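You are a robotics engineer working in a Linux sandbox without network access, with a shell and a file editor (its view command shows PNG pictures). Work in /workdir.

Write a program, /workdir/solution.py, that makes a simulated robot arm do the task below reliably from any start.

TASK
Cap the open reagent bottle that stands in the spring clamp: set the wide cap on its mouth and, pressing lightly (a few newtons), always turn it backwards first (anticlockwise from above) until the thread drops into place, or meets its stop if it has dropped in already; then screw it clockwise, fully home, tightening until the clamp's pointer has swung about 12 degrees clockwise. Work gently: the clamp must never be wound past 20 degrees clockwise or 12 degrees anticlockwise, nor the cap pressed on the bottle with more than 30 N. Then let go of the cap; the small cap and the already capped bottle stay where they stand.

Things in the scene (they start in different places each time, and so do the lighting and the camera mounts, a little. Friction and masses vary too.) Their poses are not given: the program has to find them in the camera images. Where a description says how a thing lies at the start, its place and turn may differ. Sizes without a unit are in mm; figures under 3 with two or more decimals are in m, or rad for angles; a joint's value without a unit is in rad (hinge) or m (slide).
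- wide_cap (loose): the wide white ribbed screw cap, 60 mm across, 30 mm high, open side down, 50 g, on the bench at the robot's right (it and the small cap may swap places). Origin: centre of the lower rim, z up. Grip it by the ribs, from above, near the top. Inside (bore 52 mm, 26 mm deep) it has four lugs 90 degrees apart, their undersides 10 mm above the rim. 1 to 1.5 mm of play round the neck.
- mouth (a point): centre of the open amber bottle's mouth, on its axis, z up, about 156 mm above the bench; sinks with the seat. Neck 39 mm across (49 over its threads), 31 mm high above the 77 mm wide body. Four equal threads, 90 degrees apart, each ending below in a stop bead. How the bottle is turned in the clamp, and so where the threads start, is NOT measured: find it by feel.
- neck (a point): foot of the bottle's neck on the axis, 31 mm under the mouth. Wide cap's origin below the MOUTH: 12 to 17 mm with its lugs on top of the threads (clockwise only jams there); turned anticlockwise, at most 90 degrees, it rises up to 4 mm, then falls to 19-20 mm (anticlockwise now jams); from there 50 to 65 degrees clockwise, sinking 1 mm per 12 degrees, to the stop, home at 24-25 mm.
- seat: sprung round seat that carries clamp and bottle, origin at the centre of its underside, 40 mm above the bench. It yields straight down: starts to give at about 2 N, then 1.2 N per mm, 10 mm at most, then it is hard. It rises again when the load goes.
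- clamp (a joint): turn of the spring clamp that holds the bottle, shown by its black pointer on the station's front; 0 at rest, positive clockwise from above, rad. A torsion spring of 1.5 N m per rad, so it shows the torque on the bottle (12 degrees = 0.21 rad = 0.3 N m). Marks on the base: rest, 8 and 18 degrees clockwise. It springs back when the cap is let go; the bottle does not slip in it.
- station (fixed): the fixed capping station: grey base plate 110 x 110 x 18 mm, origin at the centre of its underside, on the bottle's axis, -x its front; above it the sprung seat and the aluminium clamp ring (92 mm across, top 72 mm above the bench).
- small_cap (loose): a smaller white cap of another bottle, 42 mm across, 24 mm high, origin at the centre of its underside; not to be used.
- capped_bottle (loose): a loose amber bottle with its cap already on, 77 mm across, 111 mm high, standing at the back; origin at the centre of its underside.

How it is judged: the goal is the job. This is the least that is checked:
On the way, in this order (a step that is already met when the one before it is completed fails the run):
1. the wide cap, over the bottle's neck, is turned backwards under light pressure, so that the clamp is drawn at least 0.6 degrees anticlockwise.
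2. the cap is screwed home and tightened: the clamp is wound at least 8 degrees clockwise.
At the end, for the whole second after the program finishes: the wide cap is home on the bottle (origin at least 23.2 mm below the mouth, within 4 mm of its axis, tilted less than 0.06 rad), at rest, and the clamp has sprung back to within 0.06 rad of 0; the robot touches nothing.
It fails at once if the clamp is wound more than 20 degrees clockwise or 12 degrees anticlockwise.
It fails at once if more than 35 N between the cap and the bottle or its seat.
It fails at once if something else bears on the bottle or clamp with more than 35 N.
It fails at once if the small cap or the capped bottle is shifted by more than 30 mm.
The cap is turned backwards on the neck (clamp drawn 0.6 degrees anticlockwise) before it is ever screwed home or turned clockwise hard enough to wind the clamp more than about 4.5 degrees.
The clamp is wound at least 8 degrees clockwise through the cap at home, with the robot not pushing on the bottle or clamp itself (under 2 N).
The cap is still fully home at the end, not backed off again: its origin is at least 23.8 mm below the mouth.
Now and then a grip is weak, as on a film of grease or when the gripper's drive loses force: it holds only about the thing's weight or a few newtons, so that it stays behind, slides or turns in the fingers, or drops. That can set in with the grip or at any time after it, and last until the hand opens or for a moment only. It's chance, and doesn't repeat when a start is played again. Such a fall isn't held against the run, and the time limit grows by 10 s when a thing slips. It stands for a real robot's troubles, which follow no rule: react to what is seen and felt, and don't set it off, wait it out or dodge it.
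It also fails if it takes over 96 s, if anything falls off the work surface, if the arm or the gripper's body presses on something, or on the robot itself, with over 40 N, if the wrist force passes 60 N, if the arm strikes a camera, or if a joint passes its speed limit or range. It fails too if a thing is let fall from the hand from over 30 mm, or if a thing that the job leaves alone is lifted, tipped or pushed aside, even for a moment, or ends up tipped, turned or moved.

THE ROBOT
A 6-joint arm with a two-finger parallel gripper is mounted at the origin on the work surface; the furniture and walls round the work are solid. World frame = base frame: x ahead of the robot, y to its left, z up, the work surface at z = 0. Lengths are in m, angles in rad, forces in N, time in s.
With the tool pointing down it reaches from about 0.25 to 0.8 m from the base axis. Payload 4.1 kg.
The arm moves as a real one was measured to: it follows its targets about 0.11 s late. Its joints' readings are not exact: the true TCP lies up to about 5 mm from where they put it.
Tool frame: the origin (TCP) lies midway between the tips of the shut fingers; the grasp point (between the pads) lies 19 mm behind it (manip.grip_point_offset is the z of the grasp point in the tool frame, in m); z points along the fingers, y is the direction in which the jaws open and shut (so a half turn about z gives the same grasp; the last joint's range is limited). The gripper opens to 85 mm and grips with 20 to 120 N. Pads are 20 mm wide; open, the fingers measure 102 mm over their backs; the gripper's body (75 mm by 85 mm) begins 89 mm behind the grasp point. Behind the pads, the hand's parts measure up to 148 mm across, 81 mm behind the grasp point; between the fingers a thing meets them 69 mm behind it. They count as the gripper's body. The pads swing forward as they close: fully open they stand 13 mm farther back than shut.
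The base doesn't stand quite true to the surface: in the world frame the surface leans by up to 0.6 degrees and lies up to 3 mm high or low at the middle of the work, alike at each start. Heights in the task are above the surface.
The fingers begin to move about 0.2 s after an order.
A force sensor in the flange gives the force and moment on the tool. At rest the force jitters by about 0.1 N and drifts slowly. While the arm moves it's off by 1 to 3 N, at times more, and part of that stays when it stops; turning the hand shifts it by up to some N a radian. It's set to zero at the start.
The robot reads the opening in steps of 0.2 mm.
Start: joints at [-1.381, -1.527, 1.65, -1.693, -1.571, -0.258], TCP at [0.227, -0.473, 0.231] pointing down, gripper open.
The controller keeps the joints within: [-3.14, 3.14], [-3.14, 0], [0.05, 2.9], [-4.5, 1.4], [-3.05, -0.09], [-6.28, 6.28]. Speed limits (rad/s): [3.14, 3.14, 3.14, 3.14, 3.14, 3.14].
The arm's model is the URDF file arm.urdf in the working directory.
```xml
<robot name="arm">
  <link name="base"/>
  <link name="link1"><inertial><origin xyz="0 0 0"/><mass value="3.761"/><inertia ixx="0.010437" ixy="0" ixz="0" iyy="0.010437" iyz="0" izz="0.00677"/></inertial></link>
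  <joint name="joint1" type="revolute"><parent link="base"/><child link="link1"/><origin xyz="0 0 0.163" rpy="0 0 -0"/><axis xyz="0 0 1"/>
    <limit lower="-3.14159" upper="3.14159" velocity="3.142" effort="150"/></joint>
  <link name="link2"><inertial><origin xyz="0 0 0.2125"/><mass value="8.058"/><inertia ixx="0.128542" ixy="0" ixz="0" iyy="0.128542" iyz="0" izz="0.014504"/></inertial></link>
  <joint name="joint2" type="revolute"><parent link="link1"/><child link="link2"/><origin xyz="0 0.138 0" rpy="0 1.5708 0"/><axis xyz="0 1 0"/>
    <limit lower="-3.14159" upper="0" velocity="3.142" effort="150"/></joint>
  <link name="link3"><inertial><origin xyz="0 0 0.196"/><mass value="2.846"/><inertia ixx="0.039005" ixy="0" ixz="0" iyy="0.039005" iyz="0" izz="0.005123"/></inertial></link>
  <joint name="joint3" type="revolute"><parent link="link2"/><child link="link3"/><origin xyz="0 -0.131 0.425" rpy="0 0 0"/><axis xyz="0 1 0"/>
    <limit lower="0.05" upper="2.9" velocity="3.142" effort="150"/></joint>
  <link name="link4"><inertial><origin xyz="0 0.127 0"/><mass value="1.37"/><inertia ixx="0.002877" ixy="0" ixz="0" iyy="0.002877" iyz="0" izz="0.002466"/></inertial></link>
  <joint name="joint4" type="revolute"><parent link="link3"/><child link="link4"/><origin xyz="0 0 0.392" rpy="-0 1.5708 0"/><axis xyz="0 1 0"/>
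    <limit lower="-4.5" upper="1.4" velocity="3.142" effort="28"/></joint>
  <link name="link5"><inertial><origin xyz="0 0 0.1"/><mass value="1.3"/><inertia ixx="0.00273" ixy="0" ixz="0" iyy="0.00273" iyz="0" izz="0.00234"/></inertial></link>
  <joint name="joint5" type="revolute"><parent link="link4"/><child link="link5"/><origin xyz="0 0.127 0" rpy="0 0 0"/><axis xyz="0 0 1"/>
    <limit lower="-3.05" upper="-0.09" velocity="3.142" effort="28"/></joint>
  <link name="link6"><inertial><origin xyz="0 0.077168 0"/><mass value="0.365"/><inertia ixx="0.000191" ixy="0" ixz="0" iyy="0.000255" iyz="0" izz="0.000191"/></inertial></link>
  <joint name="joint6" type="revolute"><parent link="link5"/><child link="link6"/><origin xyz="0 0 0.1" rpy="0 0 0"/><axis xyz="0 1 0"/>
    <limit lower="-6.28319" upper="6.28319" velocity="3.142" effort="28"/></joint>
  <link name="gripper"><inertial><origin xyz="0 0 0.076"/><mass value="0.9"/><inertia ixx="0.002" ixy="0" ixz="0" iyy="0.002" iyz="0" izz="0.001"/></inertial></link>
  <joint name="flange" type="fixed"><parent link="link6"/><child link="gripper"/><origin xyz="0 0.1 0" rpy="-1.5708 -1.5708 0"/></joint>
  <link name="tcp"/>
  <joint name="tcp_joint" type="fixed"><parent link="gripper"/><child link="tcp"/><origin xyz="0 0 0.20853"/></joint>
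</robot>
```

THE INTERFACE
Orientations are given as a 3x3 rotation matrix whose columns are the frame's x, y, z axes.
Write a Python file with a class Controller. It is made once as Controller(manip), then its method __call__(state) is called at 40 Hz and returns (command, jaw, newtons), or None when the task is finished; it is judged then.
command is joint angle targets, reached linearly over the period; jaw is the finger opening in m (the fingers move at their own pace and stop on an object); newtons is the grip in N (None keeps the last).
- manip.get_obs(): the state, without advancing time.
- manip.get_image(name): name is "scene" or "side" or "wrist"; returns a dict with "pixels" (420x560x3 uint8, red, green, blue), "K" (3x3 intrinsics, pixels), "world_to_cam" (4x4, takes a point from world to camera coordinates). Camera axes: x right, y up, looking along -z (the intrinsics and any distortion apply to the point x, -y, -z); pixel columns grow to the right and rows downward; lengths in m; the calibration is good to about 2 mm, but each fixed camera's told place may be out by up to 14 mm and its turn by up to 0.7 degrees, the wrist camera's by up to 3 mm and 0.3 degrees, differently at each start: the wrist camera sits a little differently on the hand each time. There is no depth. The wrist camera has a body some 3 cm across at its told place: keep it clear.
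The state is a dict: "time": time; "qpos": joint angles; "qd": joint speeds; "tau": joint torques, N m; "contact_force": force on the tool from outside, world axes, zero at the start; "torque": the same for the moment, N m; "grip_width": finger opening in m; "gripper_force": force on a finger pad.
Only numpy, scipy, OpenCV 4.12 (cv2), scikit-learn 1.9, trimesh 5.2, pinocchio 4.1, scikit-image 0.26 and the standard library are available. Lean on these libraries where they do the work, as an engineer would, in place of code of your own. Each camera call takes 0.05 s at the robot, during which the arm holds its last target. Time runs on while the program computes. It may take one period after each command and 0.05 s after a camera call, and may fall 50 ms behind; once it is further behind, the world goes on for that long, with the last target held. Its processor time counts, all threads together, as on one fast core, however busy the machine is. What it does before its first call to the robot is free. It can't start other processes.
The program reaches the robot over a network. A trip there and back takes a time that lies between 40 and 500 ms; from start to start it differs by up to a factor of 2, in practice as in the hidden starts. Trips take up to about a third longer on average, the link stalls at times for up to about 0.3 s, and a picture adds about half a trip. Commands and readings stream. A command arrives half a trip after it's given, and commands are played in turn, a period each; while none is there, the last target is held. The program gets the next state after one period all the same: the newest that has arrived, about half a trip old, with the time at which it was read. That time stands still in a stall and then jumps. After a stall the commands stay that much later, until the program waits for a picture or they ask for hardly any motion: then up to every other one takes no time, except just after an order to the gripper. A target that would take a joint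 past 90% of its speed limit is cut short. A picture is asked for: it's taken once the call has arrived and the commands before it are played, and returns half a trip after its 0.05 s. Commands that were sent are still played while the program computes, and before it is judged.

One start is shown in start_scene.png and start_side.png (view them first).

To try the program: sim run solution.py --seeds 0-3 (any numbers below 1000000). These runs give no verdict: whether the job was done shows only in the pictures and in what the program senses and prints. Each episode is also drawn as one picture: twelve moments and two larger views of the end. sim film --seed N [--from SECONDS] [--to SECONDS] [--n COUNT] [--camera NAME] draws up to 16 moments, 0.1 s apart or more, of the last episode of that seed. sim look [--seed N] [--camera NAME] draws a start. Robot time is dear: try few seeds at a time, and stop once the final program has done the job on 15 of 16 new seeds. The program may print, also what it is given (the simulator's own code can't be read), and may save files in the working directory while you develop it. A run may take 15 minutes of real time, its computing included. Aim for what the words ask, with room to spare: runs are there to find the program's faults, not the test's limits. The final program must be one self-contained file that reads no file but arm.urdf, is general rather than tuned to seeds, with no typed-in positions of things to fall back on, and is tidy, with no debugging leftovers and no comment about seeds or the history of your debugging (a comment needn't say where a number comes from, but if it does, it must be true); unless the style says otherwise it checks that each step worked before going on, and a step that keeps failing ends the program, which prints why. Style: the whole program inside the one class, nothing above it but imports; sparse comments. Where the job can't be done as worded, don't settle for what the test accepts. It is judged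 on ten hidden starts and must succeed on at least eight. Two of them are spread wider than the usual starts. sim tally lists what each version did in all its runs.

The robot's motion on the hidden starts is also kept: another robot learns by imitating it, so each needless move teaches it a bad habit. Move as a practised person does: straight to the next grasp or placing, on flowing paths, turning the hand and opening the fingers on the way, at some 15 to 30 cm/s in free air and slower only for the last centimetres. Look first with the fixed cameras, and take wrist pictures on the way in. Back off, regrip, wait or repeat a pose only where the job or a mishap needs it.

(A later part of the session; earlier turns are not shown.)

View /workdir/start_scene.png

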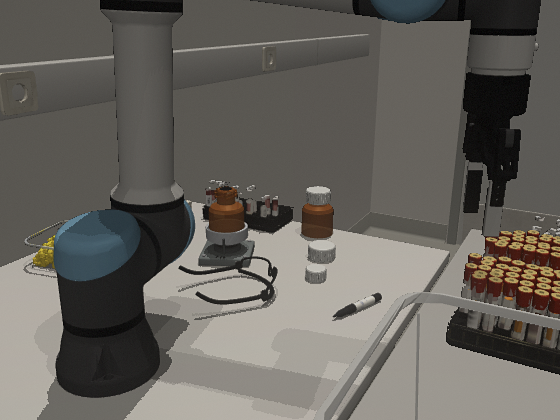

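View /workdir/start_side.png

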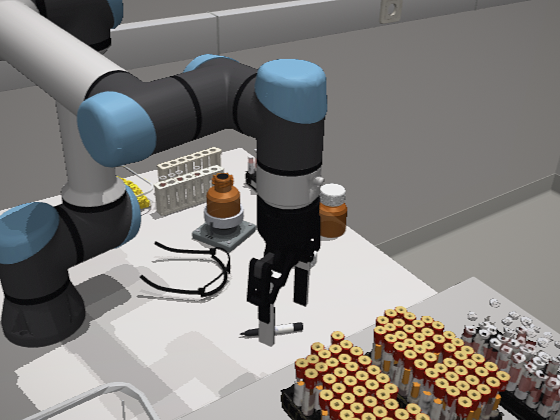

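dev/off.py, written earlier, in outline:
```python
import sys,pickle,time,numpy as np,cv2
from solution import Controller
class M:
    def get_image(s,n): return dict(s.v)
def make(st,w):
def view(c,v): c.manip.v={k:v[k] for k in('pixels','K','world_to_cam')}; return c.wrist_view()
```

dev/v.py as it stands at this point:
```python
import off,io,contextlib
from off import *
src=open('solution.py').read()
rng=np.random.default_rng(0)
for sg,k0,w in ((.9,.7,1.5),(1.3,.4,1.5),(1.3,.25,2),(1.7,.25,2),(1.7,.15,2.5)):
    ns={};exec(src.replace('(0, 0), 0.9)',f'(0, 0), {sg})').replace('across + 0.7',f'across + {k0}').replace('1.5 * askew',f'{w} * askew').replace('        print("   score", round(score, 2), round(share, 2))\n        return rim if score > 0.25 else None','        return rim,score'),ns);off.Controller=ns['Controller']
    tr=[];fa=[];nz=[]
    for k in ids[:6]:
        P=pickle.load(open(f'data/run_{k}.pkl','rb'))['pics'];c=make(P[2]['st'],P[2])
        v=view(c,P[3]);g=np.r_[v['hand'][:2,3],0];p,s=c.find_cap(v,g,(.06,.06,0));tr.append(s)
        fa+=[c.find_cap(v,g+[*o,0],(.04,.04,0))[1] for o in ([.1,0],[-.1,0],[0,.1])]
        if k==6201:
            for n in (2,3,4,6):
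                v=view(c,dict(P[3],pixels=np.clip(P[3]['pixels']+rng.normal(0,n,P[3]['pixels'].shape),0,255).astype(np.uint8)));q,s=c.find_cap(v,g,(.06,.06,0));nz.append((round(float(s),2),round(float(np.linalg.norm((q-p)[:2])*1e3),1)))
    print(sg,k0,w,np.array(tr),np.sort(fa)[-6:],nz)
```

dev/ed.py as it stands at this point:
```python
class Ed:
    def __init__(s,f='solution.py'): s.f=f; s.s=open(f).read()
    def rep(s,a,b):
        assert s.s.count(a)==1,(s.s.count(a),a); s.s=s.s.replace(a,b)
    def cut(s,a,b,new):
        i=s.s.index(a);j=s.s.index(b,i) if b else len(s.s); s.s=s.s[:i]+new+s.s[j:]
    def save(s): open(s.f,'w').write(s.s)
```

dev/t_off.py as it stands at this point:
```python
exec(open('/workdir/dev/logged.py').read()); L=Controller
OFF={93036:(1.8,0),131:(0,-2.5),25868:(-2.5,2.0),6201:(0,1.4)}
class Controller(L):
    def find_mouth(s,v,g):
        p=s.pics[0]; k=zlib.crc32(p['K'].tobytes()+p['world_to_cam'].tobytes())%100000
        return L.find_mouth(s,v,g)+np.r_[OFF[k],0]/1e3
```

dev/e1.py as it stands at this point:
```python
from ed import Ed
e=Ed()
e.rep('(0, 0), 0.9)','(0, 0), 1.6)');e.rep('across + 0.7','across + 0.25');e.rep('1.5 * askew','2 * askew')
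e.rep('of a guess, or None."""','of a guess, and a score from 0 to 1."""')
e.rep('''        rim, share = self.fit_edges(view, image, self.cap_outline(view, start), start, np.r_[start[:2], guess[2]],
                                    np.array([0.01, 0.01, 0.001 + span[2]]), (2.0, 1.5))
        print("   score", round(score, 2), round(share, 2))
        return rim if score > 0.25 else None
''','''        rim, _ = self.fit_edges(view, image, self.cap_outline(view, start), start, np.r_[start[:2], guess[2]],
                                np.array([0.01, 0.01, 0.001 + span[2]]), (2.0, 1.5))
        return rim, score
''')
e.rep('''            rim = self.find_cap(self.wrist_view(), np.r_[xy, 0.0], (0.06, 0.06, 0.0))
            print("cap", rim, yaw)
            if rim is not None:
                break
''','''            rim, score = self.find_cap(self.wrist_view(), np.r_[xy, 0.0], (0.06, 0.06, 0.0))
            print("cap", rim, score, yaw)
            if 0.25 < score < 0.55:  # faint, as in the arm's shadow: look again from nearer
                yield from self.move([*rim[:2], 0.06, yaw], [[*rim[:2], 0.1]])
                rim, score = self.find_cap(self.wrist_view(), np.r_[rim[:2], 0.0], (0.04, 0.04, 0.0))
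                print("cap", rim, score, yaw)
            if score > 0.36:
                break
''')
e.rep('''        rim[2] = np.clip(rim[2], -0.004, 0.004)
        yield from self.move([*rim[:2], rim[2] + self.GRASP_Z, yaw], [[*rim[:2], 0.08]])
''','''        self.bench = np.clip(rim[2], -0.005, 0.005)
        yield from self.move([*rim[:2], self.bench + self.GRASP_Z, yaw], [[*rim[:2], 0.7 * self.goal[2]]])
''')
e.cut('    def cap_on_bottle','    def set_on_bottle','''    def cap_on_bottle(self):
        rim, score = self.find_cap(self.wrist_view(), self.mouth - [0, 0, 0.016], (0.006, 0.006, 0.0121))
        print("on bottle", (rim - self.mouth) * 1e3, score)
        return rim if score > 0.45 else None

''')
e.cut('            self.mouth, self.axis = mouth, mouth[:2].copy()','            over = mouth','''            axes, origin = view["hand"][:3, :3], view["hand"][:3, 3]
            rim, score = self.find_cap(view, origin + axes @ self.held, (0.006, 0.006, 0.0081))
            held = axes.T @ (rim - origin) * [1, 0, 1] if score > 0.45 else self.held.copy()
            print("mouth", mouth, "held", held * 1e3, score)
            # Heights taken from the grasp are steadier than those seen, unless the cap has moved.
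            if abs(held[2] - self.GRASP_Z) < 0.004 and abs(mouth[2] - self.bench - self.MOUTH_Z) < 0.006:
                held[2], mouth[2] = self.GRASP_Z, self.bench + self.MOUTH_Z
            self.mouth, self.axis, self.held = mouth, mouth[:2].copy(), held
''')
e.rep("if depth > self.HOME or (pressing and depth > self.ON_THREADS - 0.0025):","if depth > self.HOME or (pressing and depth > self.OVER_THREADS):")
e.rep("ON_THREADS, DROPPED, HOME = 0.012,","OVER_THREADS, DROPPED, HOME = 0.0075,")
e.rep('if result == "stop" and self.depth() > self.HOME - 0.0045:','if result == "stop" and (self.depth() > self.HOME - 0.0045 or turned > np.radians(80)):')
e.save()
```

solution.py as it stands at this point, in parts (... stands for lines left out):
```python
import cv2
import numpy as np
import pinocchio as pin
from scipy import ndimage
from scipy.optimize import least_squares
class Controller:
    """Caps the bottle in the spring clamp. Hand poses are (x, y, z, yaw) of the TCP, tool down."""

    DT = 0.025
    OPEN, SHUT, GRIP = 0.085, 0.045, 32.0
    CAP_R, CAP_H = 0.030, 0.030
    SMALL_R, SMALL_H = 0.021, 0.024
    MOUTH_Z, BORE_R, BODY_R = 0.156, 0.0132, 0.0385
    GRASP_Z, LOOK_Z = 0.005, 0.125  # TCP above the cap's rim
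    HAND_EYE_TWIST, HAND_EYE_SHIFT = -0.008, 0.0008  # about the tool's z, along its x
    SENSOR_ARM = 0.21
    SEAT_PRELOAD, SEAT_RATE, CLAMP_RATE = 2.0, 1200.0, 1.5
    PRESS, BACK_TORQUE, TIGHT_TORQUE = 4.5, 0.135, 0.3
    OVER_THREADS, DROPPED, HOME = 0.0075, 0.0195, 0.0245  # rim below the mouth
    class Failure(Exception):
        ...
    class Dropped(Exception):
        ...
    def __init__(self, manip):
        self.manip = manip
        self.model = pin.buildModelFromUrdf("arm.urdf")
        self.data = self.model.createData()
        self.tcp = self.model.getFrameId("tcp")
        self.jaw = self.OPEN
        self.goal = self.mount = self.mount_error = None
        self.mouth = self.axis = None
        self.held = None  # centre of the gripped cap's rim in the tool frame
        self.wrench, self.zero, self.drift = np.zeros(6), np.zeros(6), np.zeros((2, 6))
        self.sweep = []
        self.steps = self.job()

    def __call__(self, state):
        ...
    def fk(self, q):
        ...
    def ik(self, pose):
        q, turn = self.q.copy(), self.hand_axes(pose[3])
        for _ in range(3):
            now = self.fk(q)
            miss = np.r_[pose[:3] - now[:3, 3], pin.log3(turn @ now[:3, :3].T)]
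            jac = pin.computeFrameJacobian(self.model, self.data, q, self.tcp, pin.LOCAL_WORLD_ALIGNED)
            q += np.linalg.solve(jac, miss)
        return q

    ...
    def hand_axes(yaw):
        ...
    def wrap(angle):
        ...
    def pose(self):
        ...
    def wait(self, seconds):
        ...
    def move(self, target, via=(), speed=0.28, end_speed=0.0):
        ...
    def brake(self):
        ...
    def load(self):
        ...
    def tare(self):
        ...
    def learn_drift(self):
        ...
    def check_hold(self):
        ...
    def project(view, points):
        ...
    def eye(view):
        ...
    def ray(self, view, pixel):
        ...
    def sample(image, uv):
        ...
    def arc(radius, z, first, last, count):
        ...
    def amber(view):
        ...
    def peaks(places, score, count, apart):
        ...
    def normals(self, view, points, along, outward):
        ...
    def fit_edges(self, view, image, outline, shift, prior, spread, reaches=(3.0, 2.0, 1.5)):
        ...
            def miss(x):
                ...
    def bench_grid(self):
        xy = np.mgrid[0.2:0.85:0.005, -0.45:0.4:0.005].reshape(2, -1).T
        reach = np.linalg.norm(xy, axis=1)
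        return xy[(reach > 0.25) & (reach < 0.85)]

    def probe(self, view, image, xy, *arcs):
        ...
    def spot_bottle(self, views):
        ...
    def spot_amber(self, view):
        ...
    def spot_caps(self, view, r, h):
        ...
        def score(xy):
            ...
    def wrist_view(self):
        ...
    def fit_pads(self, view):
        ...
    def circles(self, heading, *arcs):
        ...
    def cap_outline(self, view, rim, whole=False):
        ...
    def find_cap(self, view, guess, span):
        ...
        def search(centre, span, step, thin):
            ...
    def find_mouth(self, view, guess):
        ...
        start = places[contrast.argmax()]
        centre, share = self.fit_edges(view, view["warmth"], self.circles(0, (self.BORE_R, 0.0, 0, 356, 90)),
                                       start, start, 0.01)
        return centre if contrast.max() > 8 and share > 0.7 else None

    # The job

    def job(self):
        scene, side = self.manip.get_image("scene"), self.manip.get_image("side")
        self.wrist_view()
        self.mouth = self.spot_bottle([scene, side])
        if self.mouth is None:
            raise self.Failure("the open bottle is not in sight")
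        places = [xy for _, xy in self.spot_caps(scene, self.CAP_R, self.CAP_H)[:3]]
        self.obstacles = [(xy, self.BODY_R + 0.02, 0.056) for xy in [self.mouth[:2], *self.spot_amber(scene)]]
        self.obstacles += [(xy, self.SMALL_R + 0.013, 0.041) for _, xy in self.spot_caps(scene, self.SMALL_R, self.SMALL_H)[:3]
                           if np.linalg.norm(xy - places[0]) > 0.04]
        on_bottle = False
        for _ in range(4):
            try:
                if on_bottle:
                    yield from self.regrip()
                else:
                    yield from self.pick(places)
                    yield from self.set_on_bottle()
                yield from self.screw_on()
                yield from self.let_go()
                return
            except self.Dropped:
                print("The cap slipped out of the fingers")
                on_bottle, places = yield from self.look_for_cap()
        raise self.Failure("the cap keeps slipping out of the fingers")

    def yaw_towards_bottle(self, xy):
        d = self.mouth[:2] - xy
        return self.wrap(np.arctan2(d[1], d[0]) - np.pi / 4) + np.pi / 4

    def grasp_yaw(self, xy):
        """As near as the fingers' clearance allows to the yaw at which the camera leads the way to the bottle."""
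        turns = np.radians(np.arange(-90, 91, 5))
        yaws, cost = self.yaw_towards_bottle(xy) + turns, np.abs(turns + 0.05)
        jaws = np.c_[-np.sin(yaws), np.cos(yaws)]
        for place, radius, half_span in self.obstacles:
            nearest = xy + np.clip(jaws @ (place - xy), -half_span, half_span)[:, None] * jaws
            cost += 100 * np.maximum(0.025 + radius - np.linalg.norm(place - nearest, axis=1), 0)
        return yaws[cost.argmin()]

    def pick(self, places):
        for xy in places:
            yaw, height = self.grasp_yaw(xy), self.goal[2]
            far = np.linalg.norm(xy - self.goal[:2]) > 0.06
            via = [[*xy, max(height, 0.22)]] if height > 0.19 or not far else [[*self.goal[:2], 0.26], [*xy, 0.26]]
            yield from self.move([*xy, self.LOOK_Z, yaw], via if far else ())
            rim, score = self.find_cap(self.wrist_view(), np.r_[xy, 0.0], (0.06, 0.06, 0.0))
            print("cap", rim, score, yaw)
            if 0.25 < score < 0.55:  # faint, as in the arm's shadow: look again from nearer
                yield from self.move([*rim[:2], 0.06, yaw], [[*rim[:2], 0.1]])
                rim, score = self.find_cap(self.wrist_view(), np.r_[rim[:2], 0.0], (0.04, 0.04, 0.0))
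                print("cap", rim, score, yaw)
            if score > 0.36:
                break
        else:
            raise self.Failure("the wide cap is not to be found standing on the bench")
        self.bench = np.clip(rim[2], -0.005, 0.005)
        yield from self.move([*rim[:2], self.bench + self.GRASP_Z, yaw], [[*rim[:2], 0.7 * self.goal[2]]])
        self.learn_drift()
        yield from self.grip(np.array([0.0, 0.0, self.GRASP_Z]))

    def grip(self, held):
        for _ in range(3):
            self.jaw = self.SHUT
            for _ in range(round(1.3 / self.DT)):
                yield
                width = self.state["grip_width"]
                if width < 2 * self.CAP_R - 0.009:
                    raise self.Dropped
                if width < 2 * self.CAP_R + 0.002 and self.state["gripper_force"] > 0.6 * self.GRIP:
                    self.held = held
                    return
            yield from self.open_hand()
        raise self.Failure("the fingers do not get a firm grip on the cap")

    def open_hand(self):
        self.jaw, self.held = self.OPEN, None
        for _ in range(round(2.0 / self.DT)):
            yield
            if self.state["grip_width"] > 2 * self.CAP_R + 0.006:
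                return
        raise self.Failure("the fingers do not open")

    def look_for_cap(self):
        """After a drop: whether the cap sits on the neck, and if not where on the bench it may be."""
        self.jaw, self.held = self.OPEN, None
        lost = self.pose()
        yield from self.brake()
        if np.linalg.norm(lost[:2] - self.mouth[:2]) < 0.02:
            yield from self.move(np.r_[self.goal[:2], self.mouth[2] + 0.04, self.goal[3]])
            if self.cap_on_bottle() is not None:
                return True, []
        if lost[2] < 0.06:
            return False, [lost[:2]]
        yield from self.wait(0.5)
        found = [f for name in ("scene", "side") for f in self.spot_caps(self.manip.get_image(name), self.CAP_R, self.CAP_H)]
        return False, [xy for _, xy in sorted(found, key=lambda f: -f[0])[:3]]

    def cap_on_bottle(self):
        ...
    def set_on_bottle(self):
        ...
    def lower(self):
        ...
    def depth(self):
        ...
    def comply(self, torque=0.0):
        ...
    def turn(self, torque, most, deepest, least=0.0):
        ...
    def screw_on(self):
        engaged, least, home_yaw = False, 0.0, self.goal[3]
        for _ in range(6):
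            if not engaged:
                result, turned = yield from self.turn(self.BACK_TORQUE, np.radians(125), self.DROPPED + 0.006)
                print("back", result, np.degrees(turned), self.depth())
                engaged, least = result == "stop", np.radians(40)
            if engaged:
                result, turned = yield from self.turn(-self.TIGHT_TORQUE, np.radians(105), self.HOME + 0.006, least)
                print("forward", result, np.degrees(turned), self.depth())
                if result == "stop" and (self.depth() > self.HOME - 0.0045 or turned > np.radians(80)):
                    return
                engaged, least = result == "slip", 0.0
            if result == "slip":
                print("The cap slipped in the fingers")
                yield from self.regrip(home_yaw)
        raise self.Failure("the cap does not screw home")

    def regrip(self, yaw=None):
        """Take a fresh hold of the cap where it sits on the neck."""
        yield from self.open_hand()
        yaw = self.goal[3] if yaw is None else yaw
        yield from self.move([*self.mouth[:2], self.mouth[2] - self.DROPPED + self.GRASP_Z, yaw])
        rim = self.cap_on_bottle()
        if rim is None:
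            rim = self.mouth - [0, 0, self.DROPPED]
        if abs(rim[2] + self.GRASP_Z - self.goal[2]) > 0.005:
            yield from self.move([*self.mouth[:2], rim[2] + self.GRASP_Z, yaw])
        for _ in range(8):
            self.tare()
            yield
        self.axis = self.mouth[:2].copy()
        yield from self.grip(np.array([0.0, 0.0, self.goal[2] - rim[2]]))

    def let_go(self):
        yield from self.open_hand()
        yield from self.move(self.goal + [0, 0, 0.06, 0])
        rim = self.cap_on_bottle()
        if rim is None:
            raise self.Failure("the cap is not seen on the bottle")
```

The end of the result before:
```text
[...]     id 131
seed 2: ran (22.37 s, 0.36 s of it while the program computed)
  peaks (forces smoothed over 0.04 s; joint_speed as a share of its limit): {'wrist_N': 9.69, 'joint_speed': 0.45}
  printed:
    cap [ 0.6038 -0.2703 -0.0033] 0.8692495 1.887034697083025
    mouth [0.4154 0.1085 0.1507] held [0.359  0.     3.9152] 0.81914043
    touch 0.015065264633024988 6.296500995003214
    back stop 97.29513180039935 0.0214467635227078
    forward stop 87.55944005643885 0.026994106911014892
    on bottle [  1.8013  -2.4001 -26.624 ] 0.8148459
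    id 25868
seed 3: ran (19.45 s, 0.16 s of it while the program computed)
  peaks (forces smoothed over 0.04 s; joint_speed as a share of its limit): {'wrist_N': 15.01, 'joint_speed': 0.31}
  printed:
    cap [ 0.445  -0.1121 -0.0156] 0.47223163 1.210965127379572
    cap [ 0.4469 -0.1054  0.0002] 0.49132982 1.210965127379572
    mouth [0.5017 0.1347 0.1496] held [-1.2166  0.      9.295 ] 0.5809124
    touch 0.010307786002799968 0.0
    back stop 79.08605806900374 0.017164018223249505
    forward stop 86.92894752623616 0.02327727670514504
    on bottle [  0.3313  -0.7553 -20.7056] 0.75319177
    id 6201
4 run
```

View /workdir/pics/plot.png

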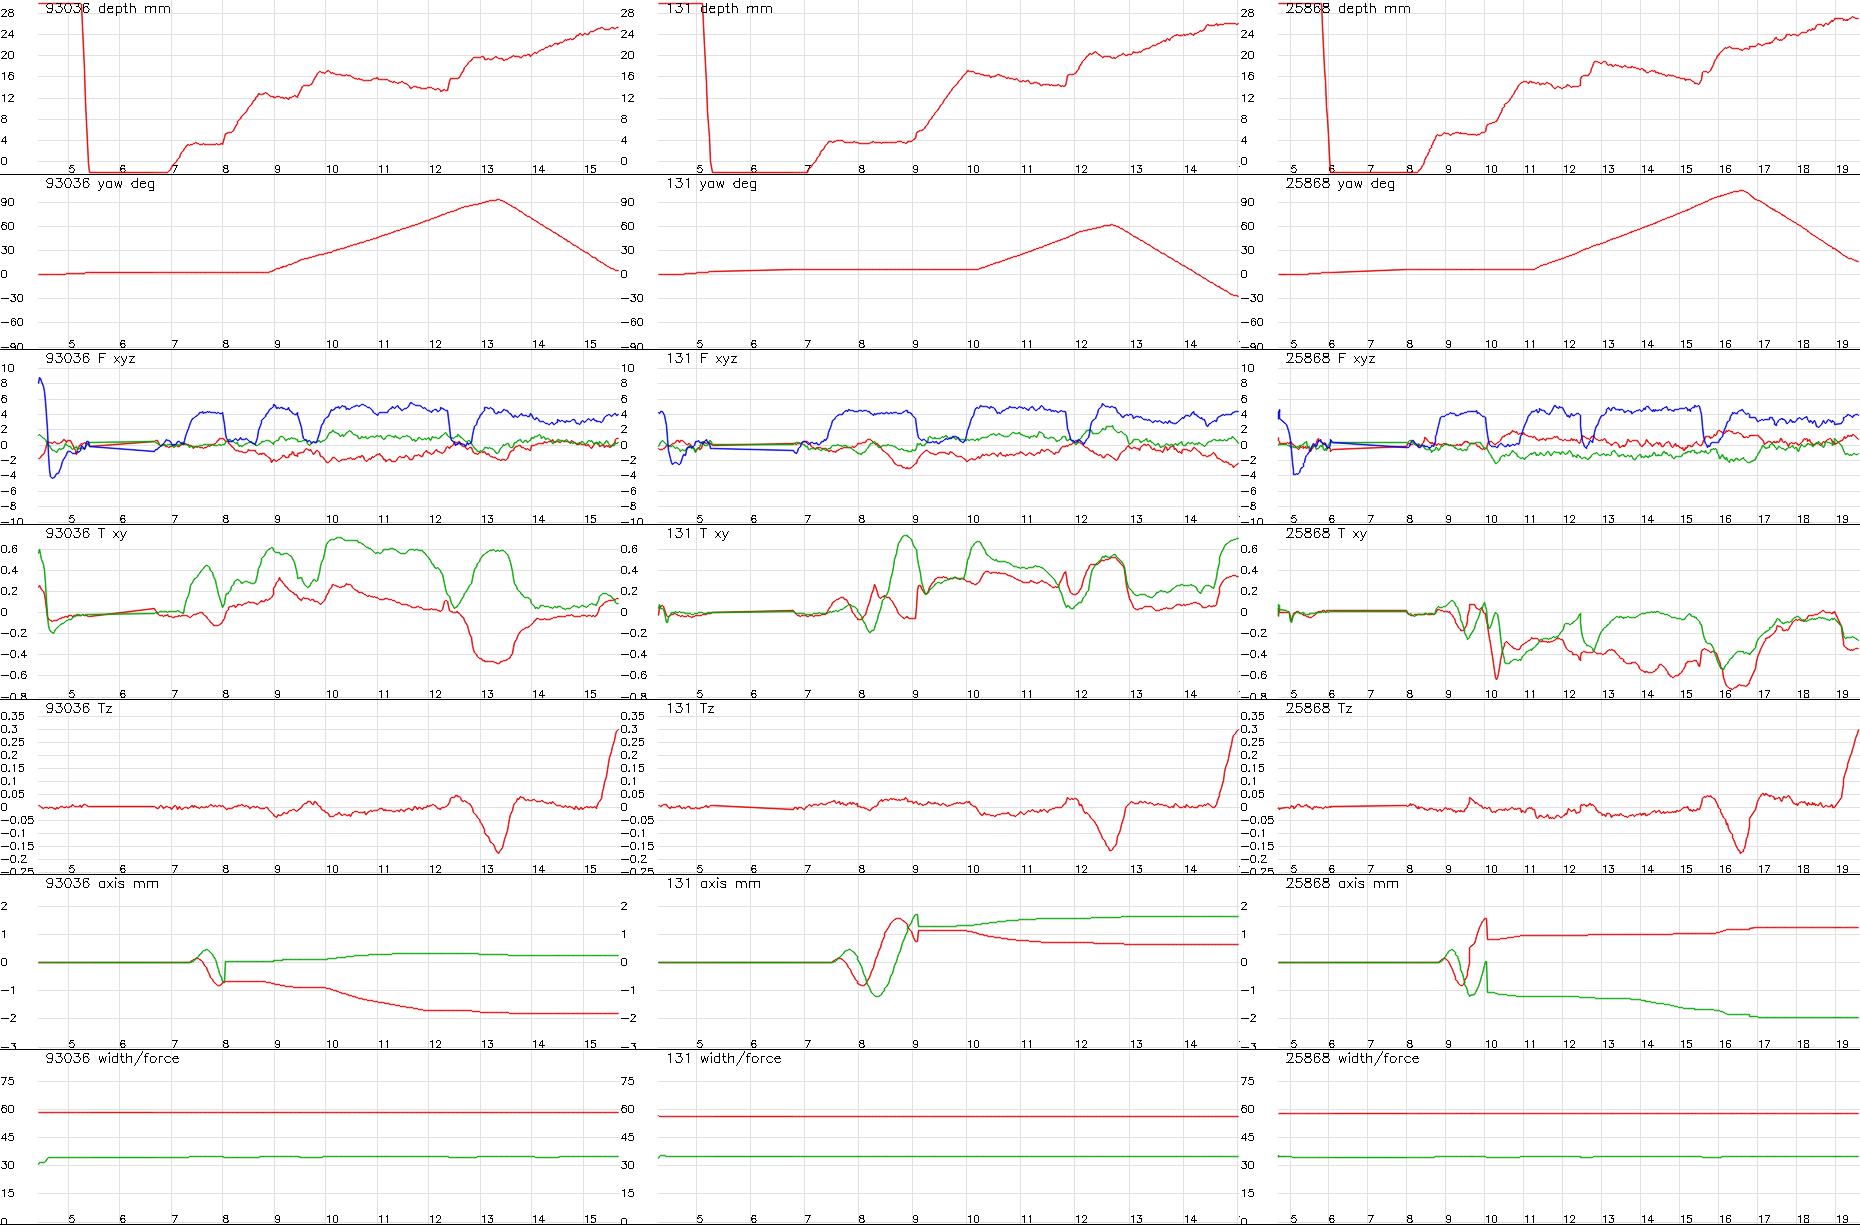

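```bash
cd /workdir; cat > dev/t_drop.py <<'E'
exec(open('/workdir/dev/logged.py').read()); L=Controller
WHEN={13410:.3,6241:.6,59890:1.0,59932:1.9,51944:2.2,98606:1.4}
class Controller(L):
    n=0
    def __call__(s,st):
        r=L.__call__(s,st)
        p=s.pics[0]; k=zlib.crc32(p['K'].tobytes()+p['world_to_cam'].tobytes())%100000
        if s.held is not None or s.n: s.n+=1
        if r and WHEN[k]<s.n/40<WHEN[k]+.2: return r[0],.064,r[2]
        return r
E
sim run dev/t_drop.py --seeds 6-11
```

```text
seed 6: ran (22.79 s, 0.39 s of it while the program computed)
  peaks (forces smoothed over 0.04 s; joint_speed as a share of its limit): {'wrist_N': 11.82, 'joint_speed': 0.44}
  printed:
    cap [ 0.516  -0.2529 -0.0048] 0.6456365 1.7520868210690663
    The cap slipped out of the fingers
    cap [ 0.5185 -0.2352 -0.0049] 0.6320966 1.7793390920570529
    mouth [0.4442 0.0242 0.1501] held [ 0.6311 -0.      3.5157] 0.7242233
    touch 0.015575485214828516 0.0
    back stop 40.23126250707392 0.02055784923465004
    forward stop 86.64496191569559 0.02577990735577318
    on bottle [  0.5003   0.883  -20.5033] 0.76319444
    id 13410
seed 7: ran (23.51 s, 0.4 s of it while the program computed)
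  peaks (forces smoothed over 0.04 s; joint_speed as a share of its limit): {'wrist_N': 11.83, 'joint_speed': 0.55}
  printed:
    cap [ 0.6093 -0.1224  0.0025] 0.6814592 1.8665091475650932
    The cap slipped out of the fingers
    cap [ 0.5766 -0.0584 -0.0013] 0.5846735 3.163157783594466
    mouth [0.4963 0.1147 0.1493] held [-0.4805  0.      7.3098] 0.7505693
    touch 0.016897963737504074 0.0
    back stop 57.37324687913552 0.020068355021311962
    forward stop 87.22182153230732 0.02525401899058327
    on bottle [  0.0693   0.3411 -27.5433] 0.7188923
    id 6241
seed 8: ran (22.31 s, 0.29 s of it while the program computed)
  peaks (forces smoothed over 0.04 s; joint_speed as a share of its limit): {'wrist_N': 12.94, 'joint_speed': 0.44}
  printed:
    cap [ 0.4912 -0.2517 -0.0045] 0.7170085 1.6089077086920511
    The cap slipped out of the fingers
    cap [ 0.4851 -0.0734 -0.0062] 0.76612246 1.6521989469270366
    mouth [0.4593 0.2019 0.1492] held [0.7783 0.     2.9415] 0.7916942
    touch 0.01611734151559327 0.0
    back stop 43.006899629223405 0.020519176852800858
    forward stop 87.55184250653336 0.02594766572684523
    on bottle [ -0.6103  -0.2655 -24.9117] 0.77931124
    id 59890
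seed 9: ran (22.75 s, 0.25 s of it while the program computed)
  peaks (forces smoothed over 0.04 s; joint_speed as a share of its limit): {'wrist_N': 9.81, 'joint_speed': 0.46}
  printed:
    cap [ 0.6423 -0.2171 -0.0029] 0.6714399 2.4417505678666434
    mouth [ 0.4323 -0.0677  0.1523] held [-0.9489  0.      6.0082] 0.7625252
    The cap slipped out of the fingers
    on bottle [  0.0509  -0.3426 -26.2684] 0.7057028
    on bottle [  0.218   -0.4426 -26.6668] 0.6870314
    back slip 0.0006875922269343097 0.026578941346547535
    The cap slipped in the fingers
    on bottle [  0.2307  -0.3434 -26.0438] 0.67384106
    back slip 0.0006874660631847602 0.025960084910293335
    The cap slipped in the fingers
    on bottle [  0.201   -0.4301 -26.0498] 0.67265356
    back slip 0.0027502449483919724 0.025977430455869532
    The cap slipped in the fingers
    on bottle [  0.211   -0.3587 -26.0724] 0.6695704
    back slip -0.000687933732428567 0.02583551309357973
    The cap slipped in the fingers
    on bottle [  0.2597  -0.2778 -26.0913] 0.6785
    back slip -0.0006877227825718744 0.02587228178123885
    The cap slipped in the fingers
    on bottle [  0.2567  -0.4083 -26.1172] 0.6755051
    back slip 0.0013748163483777835 0.025737955426913567
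    The cap slipped in the fingers
    on bottle [  0.2531  -0.2219 -26.0207] 0.66635895
    Stopped: the cap does not screw home
    id 59932
seed 10: ran (25.94 s, 0.27 s of it while the program computed)
  peaks (forces smoothed over 0.04 s; joint_speed as a share of its limit): {'wrist_N': 12.02, 'joint_speed': 0.38}
  printed:
    cap [ 0.5479 -0.1519 -0.0039] 0.7274911 1.9487600827999847
    mouth [0.4581 0.0517 0.1475] held [-0.0576 -0.      5.2195] 0.78740734
    mouth [0.4582 0.0519 0.1468] held [ 0.0317 -0.     23.8786] 0.6350821
    touch 0.01254216385888915 0.0
    back stop 60.68654790034679 0.015514249969787647
    forward stop 86.80861460515949 0.020430406682221305
    on bottle [  0.1773   0.6358 -19.3675] 0.8203367
    id 51944
seed 11: stopped at 9.54 s: the force at the wrist passed 60 N (9.54 s, 0.34 s of it while the program computed)
  peaks (forces smoothed over 0.04 s; joint_speed as a share of its limit): {'wrist_N': 67.91, 'joint_speed': 0.46}
  printed:
    cap [ 0.5679 -0.292  -0.0034] 0.8145887 1.7223897470003209
    mouth [0.445  0.0714 0.1501] held [0. 0. 5.] 0.18403709
    The cap slipped out of the fingers
    cap [0.4503 0.0605 0.0141] 0.6975142 2.409219073537293
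seed 6 drawn, picture: /workdir/pics/film_37_6.png
seed 7 drawn, picture: /workdir/pics/film_37_7.png
seed 8 drawn, picture: /workdir/pics/film_37_8.png
seed 9 drawn, picture: /workdir/pics/film_37_9.png
seed 10 drawn, picture: /workdir/pics/film_37_10.png
seed 11 drawn, picture: /workdir/pics/film_37_11.png
6 run
```

View /workdir/pics/film_37_11.png

```bash
cd /workdir; cat > dev/v.py <<'E'
from off import *
T=[]
for k,i in ((59932,5),(59932,6),(59932,7),(13410,-1),(6241,-1),(51944,-1)):
    d=pickle.load(open(f'data/run_{k}.pkl','rb'));P=d['pics'];c=make(P[2]['st'],P[2])
    v=view(c,P[i]);p,s=c.find_cap(v,np.r_[v['hand'][:2,3],.134],(.006,.006,.0121));print(p*1e3,s);T.append(draw(c,v,c.cap_outline(v,p)[0]+p,75,4))
cv2.imwrite('pics/v.png',np.vstack([np.hstack(T[:3]),np.hstack(T[3:])]))
P=pickle.load(open(f'data/run_98606.pkl','rb'))['pics'];cv2.imwrite('pics/v2.png',np.hstack([p['pixels'][...,::-1] for p in P[-3:]]))
E
python dev/v.py
```

View /workdir/pics/v.png

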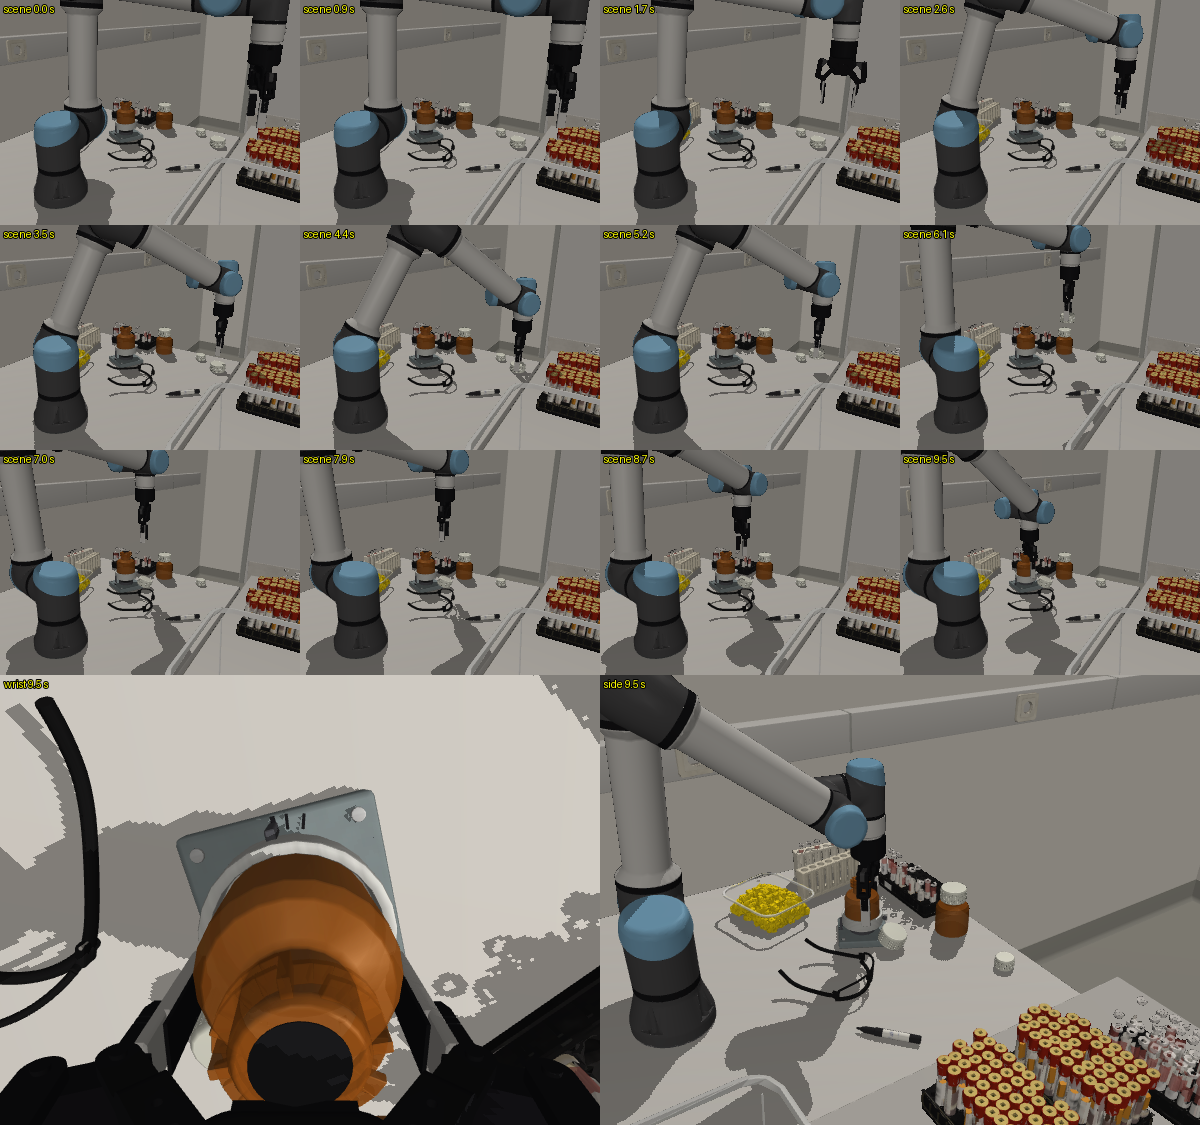

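```text
[432.39 -68.06 126.79] 0.7079185
[432.55 -68.16 126.4 ] 0.68868566
[432.56 -68.06 127.03] 0.6754949
[444.7   25.1  130.62] 0.7602208
[496.34 115.12 127.54] 0.7213114
[458.35  52.51 127.39] 0.8222447
Traceback (most recent call last):
  File "/workdir/dev/v.py", line 7, in <module>
    P=pickle.load(open(f'data/run_98606.pkl','rb'))['pics'];cv2.imwrite('pics/v2.png',np.hstack([p['pixels'][...,::-1] for p in P[-3:]]))
                  ~~~~^^^^^^^^^^^^^^^^^^^^^^^^^^^^
FileNotFoundError: [Errno 2] No such file or directory: 'data/run_98606.pkl'
```

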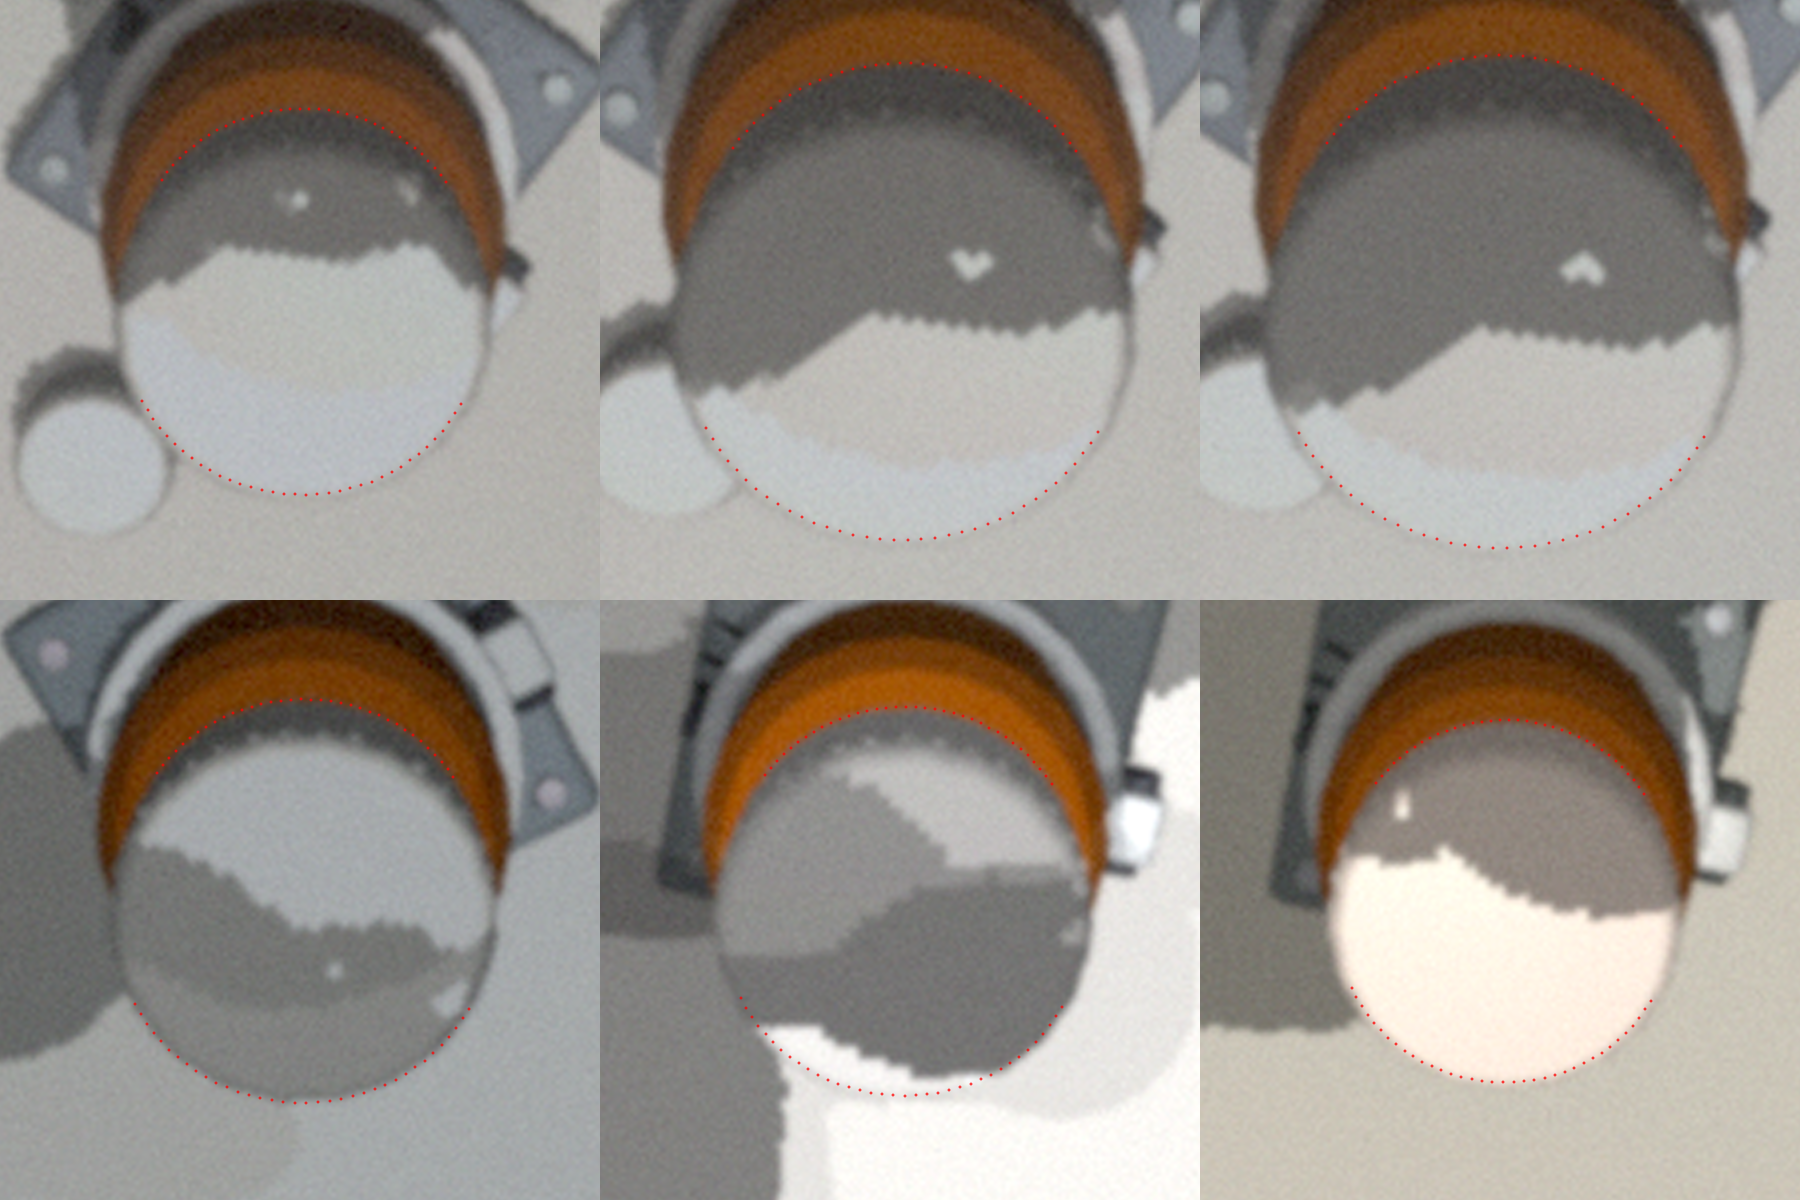

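```bash
cd /workdir; cat > dev/e1.py <<'E'
from ed import Ed
import re
e=Ed()
e.rep("0.156, 0.0132, 0.0385","0.156, 0.01315, 0.0385")
e.rep("q += np.linalg.solve(jac, miss)","q += jac.T @ np.linalg.solve(jac @ jac.T + 1e-4 * np.eye(6), miss)")
e.rep("(reach < 0.85)","(reach < 0.82)")
e.rep("self.mouth = self.axis = None\n","self.mouth = self.axis = self.bench = self.step = None\n        self.bottles, self.small_caps = [], []\n")
e.cut('    def job(self)','    def grip(self','''    def job(self):
        scene, side = self.manip.get_image("scene"), self.manip.get_image("side")
        self.wrist_view()
        self.mouth = self.spot_bottle([scene, side])
        if self.mouth is None:
            raise self.Failure("the open bottle is not in sight")
        self.bottles = self.spot_amber(scene)
        guess = next((xy for _, xy in self.spot_caps(scene, self.CAP_R, self.CAP_H) if self.clear_of_bottles(xy, 0.06)), None)
        self.small_caps = [xy for _, xy in self.spot_caps(scene, self.SMALL_R, self.SMALL_H)[:3]
                           if guess is None or np.linalg.norm(xy - guess) > 0.04]
        on_bottle = False
        for _ in range(4):
            try:
                if on_bottle:
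                    yield from self.regrip(self.goal[3])
                else:
                    yield from self.pick(guess)
                    yield from self.set_on_bottle()
                yield from self.screw_on()
                yield from self.let_go()
                return
            except self.Dropped:
                print("The cap slipped out of the fingers")
                on_bottle, guess = yield from self.after_drop()
        raise self.Failure("the cap keeps slipping out of the fingers")

    def clear_of_bottles(self, xy, distance):
        return all(np.linalg.norm(xy - bottle) > distance for bottle in [self.mouth[:2], *self.bottles])

    def yaw_towards_bottle(self, xy):
        d = self.mouth[:2] - xy
        return np.arctan2(d[1], d[0])

    def grasp_yaw(self, xy):
        """As near as the fingers' clearance allows to the yaw at which the camera leads the way to the bottle."""
        turns = np.radians(np.arange(-90, 91, 5))
        yaws, cost = self.yaw_towards_bottle(xy) + turns, np.abs(turns + 0.05)
        jaws = np.c_[-np.sin(yaws), np.cos(yaws)]
        obstacles = [(place, self.BODY_R + 0.02, 0.056) for place in [self.mouth[:2], *self.bottles]]
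        obstacles += [(place, self.SMALL_R + 0.013, 0.041) for place in self.small_caps]
        for place, radius, half_span in obstacles:
            nearest = xy + np.clip(jaws @ (place - xy), -half_span, half_span)[:, None] * jaws
            cost += 100 * np.maximum(0.025 + radius - np.linalg.norm(place - nearest, axis=1), 0)
        return yaws[cost.argmin()]

    def cap_places(self, guess):
        """Where to look for the cap: the guess, then what fresh fixed-camera pictures show."""
        tried = [] if guess is None else [guess]
        yield from tried
        found = [f for name in ("scene", "side")
                 for f in self.spot_caps(self.manip.get_image(name), self.CAP_R, self.CAP_H)]
        for score, xy in sorted(found, key=lambda f: -f[0])[:4]:
            if score > 0.95 and self.clear_of_bottles(xy, 0.07) and all(np.linalg.norm(xy - t) > 0.04 for t in tried):
                tried.append(xy)
                yield xy

    def pick(self, guess):
        for xy in self.cap_places(guess):
            yaw, via = self.grasp_yaw(xy), []
            if np.linalg.norm(xy - self.goal[:2]) > 0.06:
                via = [[*xy, 0.23]] if self.goal[2] > 0.19 else [[*self.goal[:2], 0.26], [*xy, 0.26]]
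            yield from self.move([*xy, self.LOOK_Z, yaw], via)
            rim, score = self.find_cap(self.wrist_view(), np.r_[xy, 0.0], (0.06, 0.06, 0.0))
            if 0.27 < score < 0.55 and self.clear_of_bottles(rim[:2], 0.075):  # faint, as in the arm's shadow
                yield from self.move([*rim[:2], 0.06, yaw], [[*rim[:2], 0.1]])
                rim, score = self.find_cap(self.wrist_view(), np.r_[rim[:2], 0.0], (0.04, 0.04, 0.0))
            if score > 0.36 and self.clear_of_bottles(rim[:2], 0.075):
                break
        else:
            raise self.Failure("the wide cap is not to be found standing clear on the bench")
        self.bench = np.clip(rim[2], -0.005, 0.003)
        yield from self.move([*rim[:2], self.bench + self.GRASP_Z, yaw], [[*rim[:2], 0.7 * self.goal[2]]])
        self.learn_drift()
        yield from self.grip(np.array([0.0, 0.0, self.GRASP_Z]))

''')
e.cut('    def look_for_cap','    def set_on_bottle','''    def after_drop(self):
        """Whether the lost cap sits on the neck, and otherwise a guess at its place if it fell only a little."""
        self.jaw, self.held = self.OPEN, None
        lost = self.pose()
        yield from self.brake()
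        if lost[2] < 0.06:
            return False, lost[:2]
        if np.linalg.norm(self.goal[:2] - self.mouth[:2]) < 0.03:
            yield from self.move([*self.mouth[:2], self.mouth[2] + 0.04, self.goal[3]])
            return self.cap_on_bottle() is not None, None
        yield from self.wait(0.5)
        return False, None

    def cap_on_bottle(self):
        rim, score = self.find_cap(self.wrist_view(), self.mouth - [0, 0, 0.014], (0.006, 0.006, 0.0121))
        return rim if score > 0.45 else None

''')
e.cut('            held = axes.T','            over = mouth','''            held = axes.T @ (rim - origin) * [1, 0, 1] if score > 0.45 else self.held.copy()
            # The height above the grasp is steadier than the heights seen, unless the cap has moved.
            expected = self.GRASP_Z + self.bench + self.MOUTH_Z - mouth[2]
            if abs(held[2] - expected) < 0.005:
                held[2] = expected
            self.mouth, self.axis, self.held = mouth, mouth[:2].copy(), held
''')
e.rep("np.radians(125), self.DROPPED + 0.006)","np.radians(125),\n                                                      max(self.DROPPED, self.depth()) + 0.006)")
e.rep("np.radians(105), self.HOME + 0.006, least)","np.radians(105), self.depth() + 0.01, least)")
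e.rep("def regrip(self, yaw=None):","def regrip(self, yaw):")
e.rep("        yaw = self.goal[3] if yaw is None else yaw\n","")
e.rep("self.goal[2] - rim[2]]))\n","self.goal[2] - rim[2]]))\n        yield from self.lower()\n")
e.rep('''        rim = self.cap_on_bottle()
        if rim is None:
            raise''','''        if self.cap_on_bottle() is None:
            raise''')
e.s=re.sub(r'\n *print\("(touch|back|forward)".*','',e.s)
e.save()
e=Ed('dev/logged.py')
e.s+='''    def find_cap(s,v,g,span):
        p,sc=Base.find_cap(s,v,g,span); h=v['hand']
        print(f" cap t={s.state['time']:.1f} score {sc:.2f}",(p*1e3).round(1),'tool',(h[:3,:3].T@(p-h[:3,3])*1e3).round(1),'mouth',(s.mouth*1e3).round(1)); return p,sc
    def turn(s,*a):
        d=s.depth(); r=yield from Base.turn(s,*a)
        print(f" turn t={s.state['time']:.1f} {a[0]:+.2f} {r[0]} {np.degrees(r[1]):.0f} deg depth {d*1e3:.1f}->{s.depth()*1e3:.1f} axis",((s.axis-s.mouth[:2])*1e3).round(1)); return r
    def open_hand(s):
        m=0
        for _ in Base.open_hand(s): m=max(m,s.load()[5]); yield
        for _ in range(0): yield
        print(f" peak twist {m:.3f}")
'''
e.save()
E
python dev/e1.py
cat > dev/t_slip.py <<'E'
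exec(open('/workdir/dev/logged.py').read()); L=Controller
# (phase, ticks into it)
WHEN={13410:('back',20),6241:('fwd',40),59890:('tight',0),59932:('lower',12),98606:('carry',56)}
class Controller(L):
    n=0; weak=False; done=False; way=0
    def turn(s,*a):
        s.way=np.sign(a[0]); return (yield from L.turn(s,*a))
    def __call__(s,st):
        ph,n=WHEN[zlib.crc32(s.pics[0]['K'].tobytes()+s.pics[0]['world_to_cam'].tobytes())%100000] if s.pics else ('',0)
        if s.weak: st=dict(st,gripper_force=34.)
        r=L.__call__(s,st)
        if r is None: return r
        if ph=='carry':
            if s.held is not None or s.n: s.n+=1
            return (r[0],.064,r[2]) if n<s.n<n+8 else r
        on={'back':s.way>0,'fwd':s.way<0,'tight':s.way<0 and s.load()[5]>.05,'lower':'lower' in s.log[-1]['ph']}[ph]
        s.n+=on
        if s.n>n and not s.done: s.weak=s.done=True; print('WEAK',st['time'])
        if s.jaw>.08: s.weak=False
        return (r[0],.0597,r[2]) if s.weak else r
E
sim run dev/t_slip.py --seeds 6-9,11 | grep -v drawn
```

```text
seed 6: stopped at 0.43 s: the program stopped with an error, or used up its computing time (0.43 s)
  peaks (forces smoothed over 0.04 s; joint_speed as a share of its limit): {'wrist_N': 0.02, 'joint_speed': 0.0}
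  printed:
    Traceback (most recent call last):
      File "/workdir/dev/t_slip.py", line 16, in __call__
        on={'back':s.way>0,'fwd':s.way<0,'tight':s.way<0 and s.load()[5]>.05,'lower':'lower' in s.log[-1]['ph']}[ph]
           ~~~~~~~~~~~~~~~~~~~~~~~~~~~~~~~~~~~~~~~~~~~~~~~~~~~~~~~~~~~~~~~~~~~~~~~~~~~~~~~~~~~~~~~~~~~~~~~~~~~~~^^^^
    KeyError: ''
seed 7: stopped at 0.38 s: the program stopped with an error, or used up its computing time (0.38 s)
  peaks (forces smoothed over 0.04 s; joint_speed as a share of its limit): {'wrist_N': 0.02, 'joint_speed': 0.0}
  printed:
    Traceback (most recent call last):
      File "/workdir/dev/t_slip.py", line 16, in __call__
        on={'back':s.way>0,'fwd':s.way<0,'tight':s.way<0 and s.load()[5]>.05,'lower':'lower' in s.log[-1]['ph']}[ph]
           ~~~~~~~~~~~~~~~~~~~~~~~~~~~~~~~~~~~~~~~~~~~~~~~~~~~~~~~~~~~~~~~~~~~~~~~~~~~~~~~~~~~~~~~~~~~~~~~~~~~~~^^^^
    KeyError: ''
seed 8: stopped at 0.45 s: the program stopped with an error, or used up its computing time (0.45 s)
  peaks (forces smoothed over 0.04 s; joint_speed as a share of its limit): {'wrist_N': 0.02, 'joint_speed': 0.0}
  printed:
    Traceback (most recent call last):
      File "/workdir/dev/t_slip.py", line 16, in __call__
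        on={'back':s.way>0,'fwd':s.way<0,'tight':s.way<0 and s.load()[5]>.05,'lower':'lower' in s.log[-1]['ph']}[ph]
           ~~~~~~~~~~~~~~~~~~~~~~~~~~~~~~~~~~~~~~~~~~~~~~~~~~~~~~~~~~~~~~~~~~~~~~~~~~~~~~~~~~~~~~~~~~~~~~~~~~~~~^^^^
    KeyError: ''
seed 9: stopped at 0.46 s: the program stopped with an error, or used up its computing time (0.46 s)
  peaks (forces smoothed over 0.04 s; joint_speed as a share of its limit): {'wrist_N': 0.02, 'joint_speed': 0.0}
  printed:
    Traceback (most recent call last):
      File "/workdir/dev/t_slip.py", line 16, in __call__
        on={'back':s.way>0,'fwd':s.way<0,'tight':s.way<0 and s.load()[5]>.05,'lower':'lower' in s.log[-1]['ph']}[ph]
           ~~~~~~~~~~~~~~~~~~~~~~~~~~~~~~~~~~~~~~~~~~~~~~~~~~~~~~~~~~~~~~~~~~~~~~~~~~~~~~~~~~~~~~~~~~~~~~~~~~~~~^^^^
    KeyError: ''
seed 11: stopped at 0.40 s: the program stopped with an error, or used up its computing time (0.4 s)
  peaks (forces smoothed over 0.04 s; joint_speed as a share of its limit): {'wrist_N': 0.02, 'joint_speed': 0.0}
  printed:
    Traceback (most recent call last):
      File "/workdir/dev/t_slip.py", line 16, in __call__
        on={'back':s.way>0,'fwd':s.way<0,'tight':s.way<0 and s.load()[5]>.05,'lower':'lower' in s.log[-1]['ph']}[ph]
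           ~~~~~~~~~~~~~~~~~~~~~~~~~~~~~~~~~~~~~~~~~~~~~~~~~~~~~~~~~~~~~~~~~~~~~~~~~~~~~~~~~~~~~~~~~~~~~~~~~~~~~^^^^
    KeyError: ''
5 run
```

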